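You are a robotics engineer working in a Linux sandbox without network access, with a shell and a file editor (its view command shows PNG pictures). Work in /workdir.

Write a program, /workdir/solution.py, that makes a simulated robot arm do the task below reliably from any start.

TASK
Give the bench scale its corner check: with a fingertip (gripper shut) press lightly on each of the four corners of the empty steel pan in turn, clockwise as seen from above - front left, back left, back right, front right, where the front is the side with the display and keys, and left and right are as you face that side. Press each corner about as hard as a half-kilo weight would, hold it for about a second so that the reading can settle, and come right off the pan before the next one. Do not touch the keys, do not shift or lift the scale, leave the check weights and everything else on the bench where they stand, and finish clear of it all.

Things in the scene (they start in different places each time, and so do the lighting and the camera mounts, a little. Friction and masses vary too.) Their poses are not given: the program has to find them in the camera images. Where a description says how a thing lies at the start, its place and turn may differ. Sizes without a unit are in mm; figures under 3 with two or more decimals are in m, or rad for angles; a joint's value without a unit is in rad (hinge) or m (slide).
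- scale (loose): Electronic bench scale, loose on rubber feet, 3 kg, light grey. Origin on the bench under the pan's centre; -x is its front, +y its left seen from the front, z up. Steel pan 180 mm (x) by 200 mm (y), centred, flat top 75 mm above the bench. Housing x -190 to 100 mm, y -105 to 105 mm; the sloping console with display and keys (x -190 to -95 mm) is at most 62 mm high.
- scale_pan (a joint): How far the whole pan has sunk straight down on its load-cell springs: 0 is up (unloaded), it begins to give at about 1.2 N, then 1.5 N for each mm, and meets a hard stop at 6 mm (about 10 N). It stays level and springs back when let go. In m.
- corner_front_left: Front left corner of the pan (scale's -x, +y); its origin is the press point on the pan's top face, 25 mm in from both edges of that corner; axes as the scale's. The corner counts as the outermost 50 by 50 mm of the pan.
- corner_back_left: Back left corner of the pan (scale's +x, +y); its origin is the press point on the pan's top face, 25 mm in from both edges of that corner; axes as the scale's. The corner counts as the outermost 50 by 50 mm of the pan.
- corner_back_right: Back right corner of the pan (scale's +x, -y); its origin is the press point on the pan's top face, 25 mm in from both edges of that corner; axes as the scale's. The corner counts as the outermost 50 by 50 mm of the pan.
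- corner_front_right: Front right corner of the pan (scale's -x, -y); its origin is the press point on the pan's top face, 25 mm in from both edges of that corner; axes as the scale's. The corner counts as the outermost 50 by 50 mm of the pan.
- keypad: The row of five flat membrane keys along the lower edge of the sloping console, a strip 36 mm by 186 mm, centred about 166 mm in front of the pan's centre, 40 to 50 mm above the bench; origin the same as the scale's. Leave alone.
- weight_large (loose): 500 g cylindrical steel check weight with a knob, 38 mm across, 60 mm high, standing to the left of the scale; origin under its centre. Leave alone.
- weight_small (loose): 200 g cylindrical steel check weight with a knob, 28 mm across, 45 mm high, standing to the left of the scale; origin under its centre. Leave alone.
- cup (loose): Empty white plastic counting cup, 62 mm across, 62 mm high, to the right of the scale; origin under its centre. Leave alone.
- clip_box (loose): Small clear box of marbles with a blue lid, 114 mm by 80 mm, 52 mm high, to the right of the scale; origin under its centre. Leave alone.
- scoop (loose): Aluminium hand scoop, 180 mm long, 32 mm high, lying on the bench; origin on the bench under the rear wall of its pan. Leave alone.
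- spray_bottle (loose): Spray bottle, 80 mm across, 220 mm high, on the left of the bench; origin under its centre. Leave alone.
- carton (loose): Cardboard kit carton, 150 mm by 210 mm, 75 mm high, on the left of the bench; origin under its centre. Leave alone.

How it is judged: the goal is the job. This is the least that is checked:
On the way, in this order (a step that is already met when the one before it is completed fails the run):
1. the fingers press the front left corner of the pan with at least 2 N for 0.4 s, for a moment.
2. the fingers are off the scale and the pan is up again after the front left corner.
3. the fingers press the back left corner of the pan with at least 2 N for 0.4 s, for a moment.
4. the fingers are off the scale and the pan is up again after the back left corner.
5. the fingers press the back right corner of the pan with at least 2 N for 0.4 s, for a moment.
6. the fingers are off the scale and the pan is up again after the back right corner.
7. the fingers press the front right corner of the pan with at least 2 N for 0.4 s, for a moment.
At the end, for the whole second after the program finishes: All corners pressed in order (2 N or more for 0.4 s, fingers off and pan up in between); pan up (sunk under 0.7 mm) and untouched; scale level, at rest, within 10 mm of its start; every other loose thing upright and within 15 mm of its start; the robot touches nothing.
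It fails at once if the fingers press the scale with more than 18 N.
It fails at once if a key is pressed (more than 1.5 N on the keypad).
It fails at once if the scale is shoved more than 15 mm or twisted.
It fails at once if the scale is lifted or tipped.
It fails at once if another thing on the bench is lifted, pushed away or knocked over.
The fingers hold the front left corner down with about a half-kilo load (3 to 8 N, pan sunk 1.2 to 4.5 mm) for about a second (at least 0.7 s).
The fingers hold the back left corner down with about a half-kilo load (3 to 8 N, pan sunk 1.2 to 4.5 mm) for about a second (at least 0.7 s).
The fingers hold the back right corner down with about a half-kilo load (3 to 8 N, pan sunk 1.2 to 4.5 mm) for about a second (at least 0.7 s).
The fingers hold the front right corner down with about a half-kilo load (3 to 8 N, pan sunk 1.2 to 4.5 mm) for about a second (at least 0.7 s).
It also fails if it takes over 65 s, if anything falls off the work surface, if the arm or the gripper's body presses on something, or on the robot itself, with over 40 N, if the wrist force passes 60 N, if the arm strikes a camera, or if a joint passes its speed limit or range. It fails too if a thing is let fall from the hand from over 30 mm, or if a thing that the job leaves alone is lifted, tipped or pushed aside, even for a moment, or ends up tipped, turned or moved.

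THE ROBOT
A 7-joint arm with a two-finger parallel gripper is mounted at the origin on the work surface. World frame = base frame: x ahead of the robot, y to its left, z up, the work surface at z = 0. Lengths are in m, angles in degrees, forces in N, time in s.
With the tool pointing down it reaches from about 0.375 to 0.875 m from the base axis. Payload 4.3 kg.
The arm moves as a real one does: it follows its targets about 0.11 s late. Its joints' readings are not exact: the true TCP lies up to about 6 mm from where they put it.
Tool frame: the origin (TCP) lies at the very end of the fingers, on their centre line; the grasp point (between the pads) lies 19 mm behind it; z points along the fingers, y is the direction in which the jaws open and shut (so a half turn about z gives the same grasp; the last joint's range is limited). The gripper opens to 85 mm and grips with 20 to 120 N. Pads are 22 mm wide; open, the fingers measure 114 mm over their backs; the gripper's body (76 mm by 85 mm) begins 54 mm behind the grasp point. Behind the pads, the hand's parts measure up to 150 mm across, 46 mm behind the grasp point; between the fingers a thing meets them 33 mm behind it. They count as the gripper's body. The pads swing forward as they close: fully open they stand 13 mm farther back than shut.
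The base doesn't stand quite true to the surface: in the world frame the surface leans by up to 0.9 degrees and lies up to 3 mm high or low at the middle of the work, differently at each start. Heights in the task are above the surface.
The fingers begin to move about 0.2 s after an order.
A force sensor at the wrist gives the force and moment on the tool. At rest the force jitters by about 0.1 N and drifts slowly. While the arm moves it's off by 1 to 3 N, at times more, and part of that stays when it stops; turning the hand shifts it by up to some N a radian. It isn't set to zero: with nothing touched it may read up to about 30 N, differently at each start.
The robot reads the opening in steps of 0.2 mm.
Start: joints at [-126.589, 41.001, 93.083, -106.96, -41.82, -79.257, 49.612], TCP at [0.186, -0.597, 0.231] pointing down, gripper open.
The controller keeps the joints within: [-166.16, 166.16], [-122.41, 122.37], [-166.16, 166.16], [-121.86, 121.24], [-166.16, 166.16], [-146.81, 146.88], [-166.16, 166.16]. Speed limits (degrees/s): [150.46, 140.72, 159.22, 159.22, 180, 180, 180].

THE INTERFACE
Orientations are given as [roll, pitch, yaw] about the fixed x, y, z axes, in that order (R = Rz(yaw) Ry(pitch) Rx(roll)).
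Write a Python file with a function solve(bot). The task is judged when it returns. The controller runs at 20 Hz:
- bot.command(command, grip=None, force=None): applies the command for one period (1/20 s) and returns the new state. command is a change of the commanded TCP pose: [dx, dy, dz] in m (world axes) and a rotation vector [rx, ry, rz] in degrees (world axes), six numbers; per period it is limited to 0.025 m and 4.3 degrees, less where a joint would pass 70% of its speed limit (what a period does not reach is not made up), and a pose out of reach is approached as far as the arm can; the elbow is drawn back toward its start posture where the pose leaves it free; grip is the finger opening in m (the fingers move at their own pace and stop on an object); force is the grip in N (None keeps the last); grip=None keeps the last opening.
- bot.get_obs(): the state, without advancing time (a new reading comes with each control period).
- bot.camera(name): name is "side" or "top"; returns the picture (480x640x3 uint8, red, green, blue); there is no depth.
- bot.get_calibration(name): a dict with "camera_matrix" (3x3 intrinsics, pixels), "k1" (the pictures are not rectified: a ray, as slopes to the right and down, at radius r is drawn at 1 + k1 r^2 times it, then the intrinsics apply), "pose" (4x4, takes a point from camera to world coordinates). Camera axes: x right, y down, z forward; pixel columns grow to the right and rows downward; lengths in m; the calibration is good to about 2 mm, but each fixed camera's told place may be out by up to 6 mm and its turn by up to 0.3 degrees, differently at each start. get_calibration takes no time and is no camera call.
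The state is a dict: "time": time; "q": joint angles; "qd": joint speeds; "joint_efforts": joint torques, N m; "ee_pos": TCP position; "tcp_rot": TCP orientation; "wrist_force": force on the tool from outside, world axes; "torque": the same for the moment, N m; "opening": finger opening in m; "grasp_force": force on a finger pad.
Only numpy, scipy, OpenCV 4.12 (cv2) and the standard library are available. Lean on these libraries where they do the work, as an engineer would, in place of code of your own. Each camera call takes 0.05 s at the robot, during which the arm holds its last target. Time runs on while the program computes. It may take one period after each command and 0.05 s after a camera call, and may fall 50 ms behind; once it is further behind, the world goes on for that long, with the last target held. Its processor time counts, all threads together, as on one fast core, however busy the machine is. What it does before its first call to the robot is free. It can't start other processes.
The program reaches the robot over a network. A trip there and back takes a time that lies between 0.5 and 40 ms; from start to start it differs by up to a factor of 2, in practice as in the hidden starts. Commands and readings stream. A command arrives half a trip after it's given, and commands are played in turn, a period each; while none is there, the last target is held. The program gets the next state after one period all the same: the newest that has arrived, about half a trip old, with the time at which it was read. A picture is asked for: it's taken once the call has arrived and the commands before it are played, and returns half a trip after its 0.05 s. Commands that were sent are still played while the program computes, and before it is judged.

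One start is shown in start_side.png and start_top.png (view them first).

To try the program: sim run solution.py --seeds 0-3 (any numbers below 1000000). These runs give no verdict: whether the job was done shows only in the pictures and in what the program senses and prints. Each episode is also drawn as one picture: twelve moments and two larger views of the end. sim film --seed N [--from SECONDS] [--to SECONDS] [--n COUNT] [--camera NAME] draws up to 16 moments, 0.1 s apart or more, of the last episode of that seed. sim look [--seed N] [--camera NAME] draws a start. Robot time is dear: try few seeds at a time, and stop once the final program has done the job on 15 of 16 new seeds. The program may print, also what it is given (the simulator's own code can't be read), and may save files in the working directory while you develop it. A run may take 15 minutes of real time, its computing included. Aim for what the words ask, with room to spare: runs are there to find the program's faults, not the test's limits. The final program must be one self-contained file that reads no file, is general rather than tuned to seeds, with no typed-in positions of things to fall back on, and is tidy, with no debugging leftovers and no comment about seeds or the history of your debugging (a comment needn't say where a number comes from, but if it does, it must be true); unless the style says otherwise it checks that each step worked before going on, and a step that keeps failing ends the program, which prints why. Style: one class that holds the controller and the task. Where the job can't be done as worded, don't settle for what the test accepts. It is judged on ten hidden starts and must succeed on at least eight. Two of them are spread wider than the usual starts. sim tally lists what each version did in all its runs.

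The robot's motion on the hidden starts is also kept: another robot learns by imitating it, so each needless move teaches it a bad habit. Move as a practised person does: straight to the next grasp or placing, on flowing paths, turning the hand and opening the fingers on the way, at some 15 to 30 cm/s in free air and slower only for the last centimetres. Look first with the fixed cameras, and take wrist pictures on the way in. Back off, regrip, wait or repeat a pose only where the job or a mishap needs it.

View /workdir/start_side.png

View /workdir/start_top.png

```bash
cd /workdir; ls -la; sim --help; sim run --help; sim look --help; nproc
```

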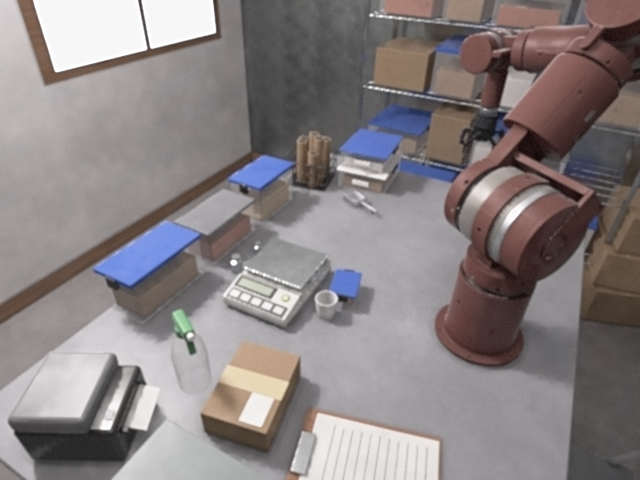

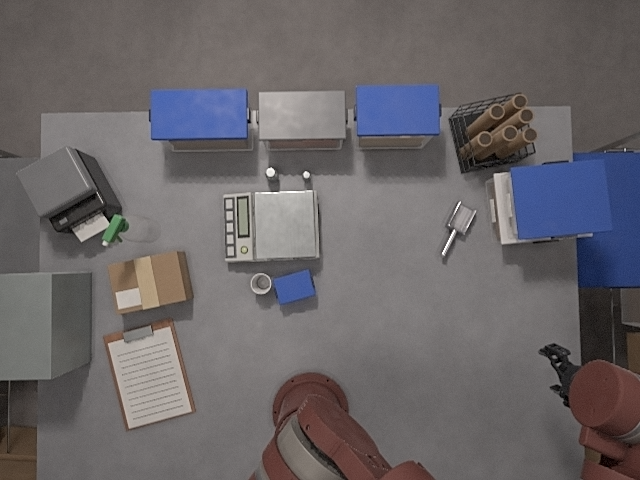

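```text
total 792
drwxr-xr-x  3 agent agent   4096 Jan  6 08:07 .
drwxr-xr-x 23 root  root    4096 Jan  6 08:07 ..
drwxr-xr-x  2 agent agent   4096 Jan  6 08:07 pics
-rw-r--r--  1 agent agent 396172 Jan  1  1970 start_side.png
-rw-r--r--  1 agent agent 401304 Jan  1  1970 start_top.png
usage: sim [-h] {run,look,film,tally} ...

positional arguments:
  {run,look,film,tally}

options:
  -h, --help            show this help message and exit
usage: sim run [-h] [--seeds SEEDS] [--film] program

positional arguments:
  program

options:
  -h, --help     show this help message and exit
  --seeds SEEDS
  --film
usage: sim look [-h] [--seed SEED] [--camera CAMERA]

options:
  -h, --help       show this help message and exit
  --seed SEED
  --camera CAMERA
4
```

```bash
cd /workdir; for s in 1 2 3 4 5 6; do sim look --seed $s; done; ls pics; sim tally
```

```text
picture: /workdir/pics/look_1.png
picture: /workdir/pics/look_2.png
picture: /workdir/pics/look_3.png
picture: /workdir/pics/look_4.png
picture: /workdir/pics/look_5.png
picture: /workdir/pics/look_6.png
look_1.png
look_2.png
look_3.png
look_4.png
look_5.png
look_6.png
no runs yet
```

```bash
cd /workdir; python3 -c "
import cv2,numpy as np
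a=[cv2.imread(f'pics/look_{i}.png') for i in range(1,7)]
print(a[0].shape)
cv2.imwrite('m1.png',np.vstack(a[:3]));cv2.imwrite('m2.png',np.vstack(a[3:]))"
```

View /workdir/m1.png

View /workdir/m2.png

```text
(480, 640, 3)
```

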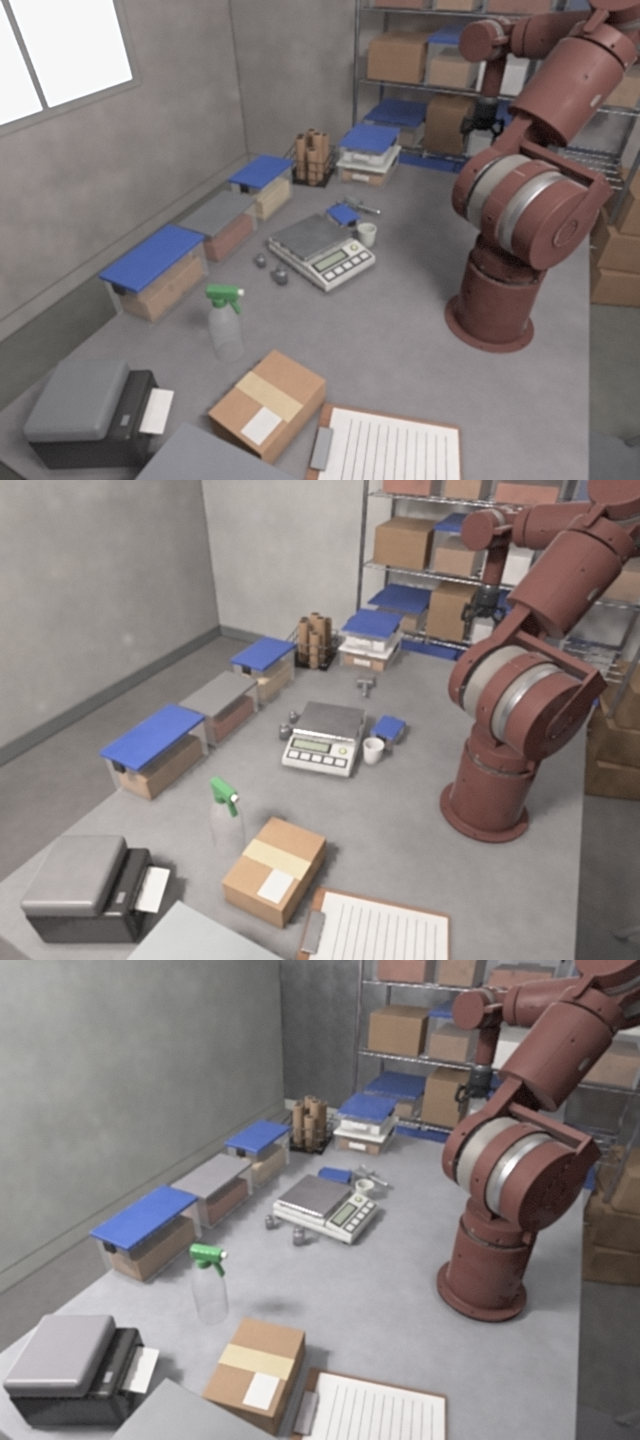

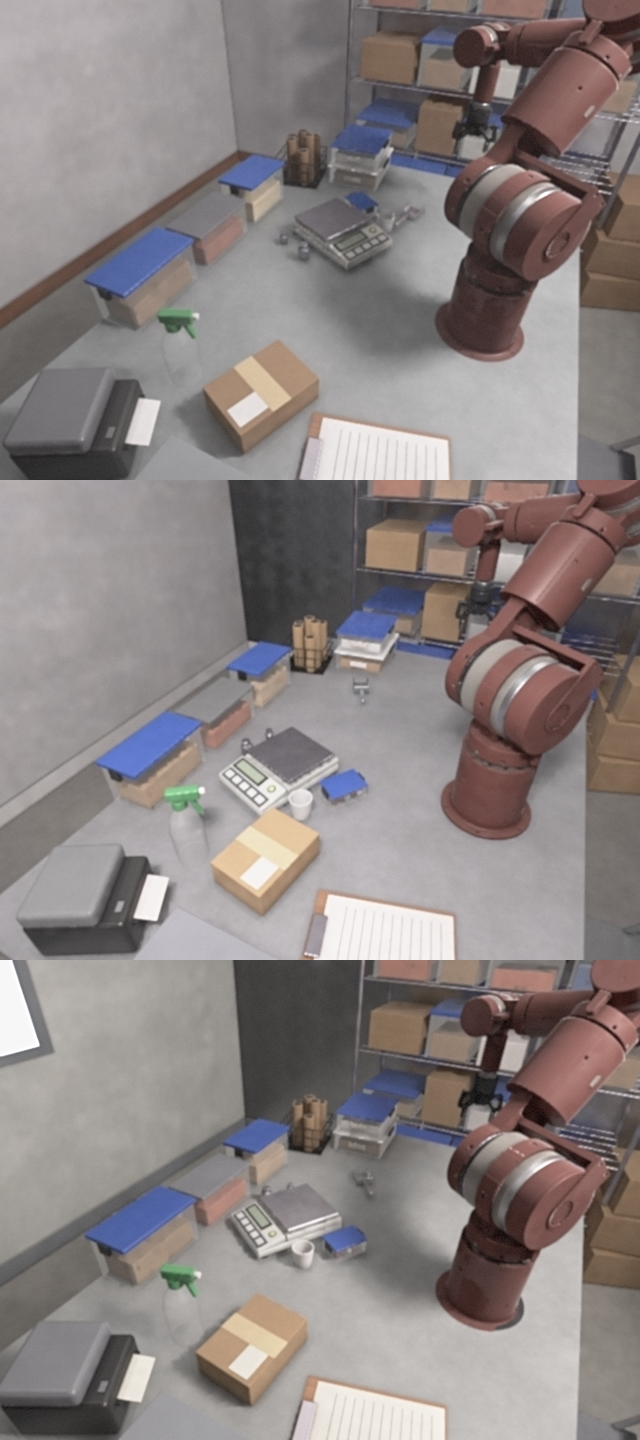

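```bash
cd /workdir; mkdir -p data; cat > cap.py <<'E'
import numpy as np, pickle, glob, time
def solve(bot):
    d={'obs':bot.get_obs()}
    for n in ('top','side'):
        d[n]=bot.camera(n); d[n+'_cal']=bot.get_calibration(n)
    pickle.dump(d,open('/workdir/data/c%d.pkl'%time.time_ns(),'wb'))
    print(d['obs'],d['top_cal'],d['side_cal'])
E
time sim run cap.py --seeds 0-7 | cut -c1-1500 | head -70; ls data
```

```text
seed 0: ran (1.47 s)
  peaks (forces smoothed over 0.04 s; joint_speed as a share of its limit): {'wrist_N': 0.05, 'joint_speed': 0.0}
  printed:
    {'time': 0.0, 'q': array([-126.5908738 ,   41.03517006,   93.06933471, -106.97543949,
            -41.81792835,  -79.26134389,   49.61537097]), 'qd': array([-0.09561299, -0.0373168 , -0.08133038, -0.0233122 ,  0.05362371,
            0.16011531,  0.02262301]), 'joint_efforts': array([-6.72045552e-02, -1.14600225e+02,  2.08416179e+01,  2.39699437e+01,
           -1.71084772e+00,  1.60569434e-02,  6.05296521e-02]), 'ee_pos': array([ 0.18625977, -0.5963689 ,  0.23092888]), 'tcp_rot': array([-1.79986095e+02,  4.13477534e-02, -7.26531019e+01]), 'wrist_force': array([  3.11555101,   6.03487494, -10.11139969]), 'torque': array([ 0.20218415, -0.01140704,  0.05236643]), 'grasp_force': 0.0, 'opening': 0.085352} {'camera_matrix': array([[393.02821412,   0.        , 318.30315501],
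           [  0.        , 393.02821412, 245.98788959],
           [  0.        ,   0.        ,   1.        ]]), 'k1': -0.0012301243180955993, 'pose': array([[-0.00735177, -0.99672606,  0.08051778,  0.43934409],
           [-0.99995367,  0.00782809,  0.00560156, -0.03336903],
           [-0.00621352, -0.08047287, -0.99673743,  1.21276761],
           [ 0.        ,  0.        ,  0.        ,  1.        ]])} {'camera_matrix': array([[436.13981052,   0.        , 316.65233154],
           [  0.        , 436.13981052, 246.9476548 ],
           [  0.        ,   0.        ,   1.        ]]), 'k1': -0.017471617807715136, 'pose': array([[-0.88136171, -0.28781445,  0.37465234,  0.02733824],
           [-0.47229578,  0.51702997, -0.71387443,  0.93483683],
           [ 0.01175689, -0.80612831, -0.59162397,  0.86668096],
           [ 0.        ,  0.        ,  0.        ,  1.        ]])}
seed 1: ran (1.47 s)
  peaks (forces smoothed over 0.04 s; joint_speed as a share of its limit): {'wrist_N': 0.04, 'joint_speed': 0.0}
  printed:
    {'time': 0.0, 'q': array([-126.58977161,   41.03738976,   93.06645352, -106.97715765,
            -41.81745438,  -79.25643804,   49.61162151]), 'qd': array([-0.07040214, -0.01669493,  0.1150542 ,  0.09745519,  0.07071949,
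            0.06720762,  0.03651318]), 'joint_efforts': array([ 1.37664236e+00, -1.16091796e+02,  2.12723304e+01,  2.38008435e+01,
           -1.60790790e+00,  6.82626954e-02,  5.96164717e-02]), 'ee_pos': array([ 0.18627681, -0.59636004,  0.2308922 ]), 'tcp_rot': array([-1.79982209e+02,  4.23503432e-02, -7.26493863e+01]), 'wrist_force': array([ 0.91161858, -5.71986468, -2.60646113]), 'torque': array([ 0.02008372, -0.01800944,  0.01968431]), 'grasp_force': 0.0, 'opening': 0.085352} {'camera_matrix': array([[393.02821412,   0.        , 318.30315501],
           [  0.        , 393.02821412, 245.98788959],
           [  0.        ,   0.        ,   1.        ]]), 'k1': -0.0012301243180955993, 'pose': array([[-2.01466615e-02, -9.96740432e-01,  7.81192870e-02,
             4.36829432e-01],
           [-9.99795997e-01,  2.01976401e-02, -1.37571731e-04,
            -1.16577036e-02],
           [-1.44070194e-03, -7.81061220e-02, -9.96944010e-01,
             1.23228154e+00],
           [ 0.00000000e+00,  0.00000000e+00,  0.00000000e+00,
             1.00000000e+00]])} {'camera_matrix': array([[436.13981052,   0.        , 316.65233154],
           [  0.        , 436.13981052, 246.9476548 ],
           [  0.        ,   0.        ,   1.        ]]), 'k1': -0.017471617807715136, 'pose': array([[-0.8942419 , -0.26178077,  0.3630458 ,  0.03752638],
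           [-0.44754315,  0.53392778, -0.71737455,  0.9570852 ],
           [-0.00604538, -0.80398505, -0.59461878,  0.87550637],
           [ 0.        ,  0.        ,  0.        ,  1.        ]])}
seed 2: ran (1.48 s)
  peaks (forces smoothed over 0.04 s; joint_speed as a share of its limit): {'wrist_N': 0.03, 'joint_speed': 0.0}
  printed:
    {'time': 0.0, 'q': array([-126.58625884,   41.03684935,   93.06799482, -106.97565982,
            -41.81943017,  -79.25481688,   49.61289037]), 'qd': array([ 0.05865267,  0.03506939,  0.06197914, -0.05610221,  0.03662438,
           -0.00353574,  0.01288111]), 'joint_efforts': array([-4.02787005e-01, -1.14231151e+02,  2.06793026e+01,  2.40253594e+01,
           -1.70297430e+00,  1.56615197e-02, -1.05767532e-02]), 'ee_pos': array([ 0.18633422, -0.59637532,  0.23091268]), 'tcp_rot': array([-1.79981345e+02,  3.78206589e-02, -7.26465936e+01]), 'wrist_force': array([-0.23252341, -2.20705041, -8.66845255]), 'torque': array([ 0.04365156, -0.12485685,  0.02847638]), 'grasp_force': 0.0, 'opening': 0.085352} {'camera_matrix': array([[393.02821412,   0.        , 318.30315501],
           [  0.        , 393.02821412, 245.98788959],
           [  0.        ,   0.        ,   1.        ]]), 'k1': -0.0012301243180955993, 'pose': array([[ 0.0145313 , -0.99595792,  0.08863779,  0.42969134],
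           [-0.99977255, -0.01585628, -0.01426247, -0.00858042],
           [ 0.01561029, -0.08841038, -0.99596181,  1.23584375],
           [ 0.        ,  0.        ,  0.        ,  1.        ]])} {'camera_matrix': array([[436.13981052,   0.        , 316.65233154],
           [  0.        , 436.13981052, 246.9476548 ],
           [  0.        ,   0.        ,   1.        ]]), 'k1': -0.017471617807715136, 'pose': array([[-0.88247577, -0.27790383,  0.37948119,  0.02059565],
           [-0.47033569,  0.529205  , -0.70620564,  0.95097434],
           [-0.00456609, -0.80169292, -0.59771868,  0.90027262],
           [ 0.        ,  0.        ,  0.        ,  1.        ]])}
seed 3: ran (1.48 s)
  peaks (forces smoothed over 0.04 s; joint_speed as a share of its limit): {'wrist_N': 0.03, 'joint_speed': 0.0}
  printed:
    {'time': 0.0, 'q': array([-126.58733204,   41.03642623,   93.06626258, -106.97580182,
            -41.81484834,  -79.25716289,   49.61346816]), 'qd': array([ 0.0030545 ,  0.0612252 , -0.02782423, -0.05501112, -0.01334476,
           -0.05511893, -0.00591148]), 'joint_efforts': array([-1.64605980e+00, -1.13934681e+02,  2.04807425e+01,  2.38667430e+01,
           -1.69770042e+00,  4.89594514e-03,  7.33474344e-02]), 'ee_pos': array([ 0.18630434, -0.59634593,  0.23090142]), 'tcp_rot': array([-1.79981296e+02,  4.35221754e-02, -7.26503114e+01]), 'wrist_force': array([ 2.83835277, -0.02783395,  0.23299201]), 'torque': array([-0.00608853, -0.04167475,  0.01532897]), 'grasp_force': 0.0, 'opening': 0.085352} {'camera_matrix': array([[393.02821412,   0.        , 318.30315501],
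           [  0.        , 393.02821412, 245.98788959],
           [  0.        ,   0.        ,   1.        ]]), 'k1': -0.0012301243180955993, 'pose': array([[ 0.02355889, -0.99722715,  0.07059035,  0.42758758],
           [-0.99964129, -0.02259844,  0.01437389, -0.01784882],
           [-0.01273881, -0.07090366, -0.99740182,  1.23380855],
           [ 0.        ,  0.        ,  0.        ,  1.        ]])} {'camera_matrix': array([[436.13981052,   0.        , 316.65233154],
           [  0.        , 436.13981052, 246.9476548 ],
           [  0.        ,   0.        ,   1.        ]]), 'k1': -0.017471617807715136, 'pose': array([[-0.88699727, -0.25542845,  0.38469747, -0.00604916],
           [-0.46174361,  0.50026733, -0.73247897,  0.96220769],
c1799222896386500944.pkl
c1799222896403673276.pkl
c1799222896467967032.pkl
c1799222897268501285.pkl
c1799222901221435902.pkl
c1799222901396633667.pkl
c1799222901602536405.pkl
c1799222902907642838.pkl

real	0m11.691s
user	0m0.037s
sys	0m0.007s
```

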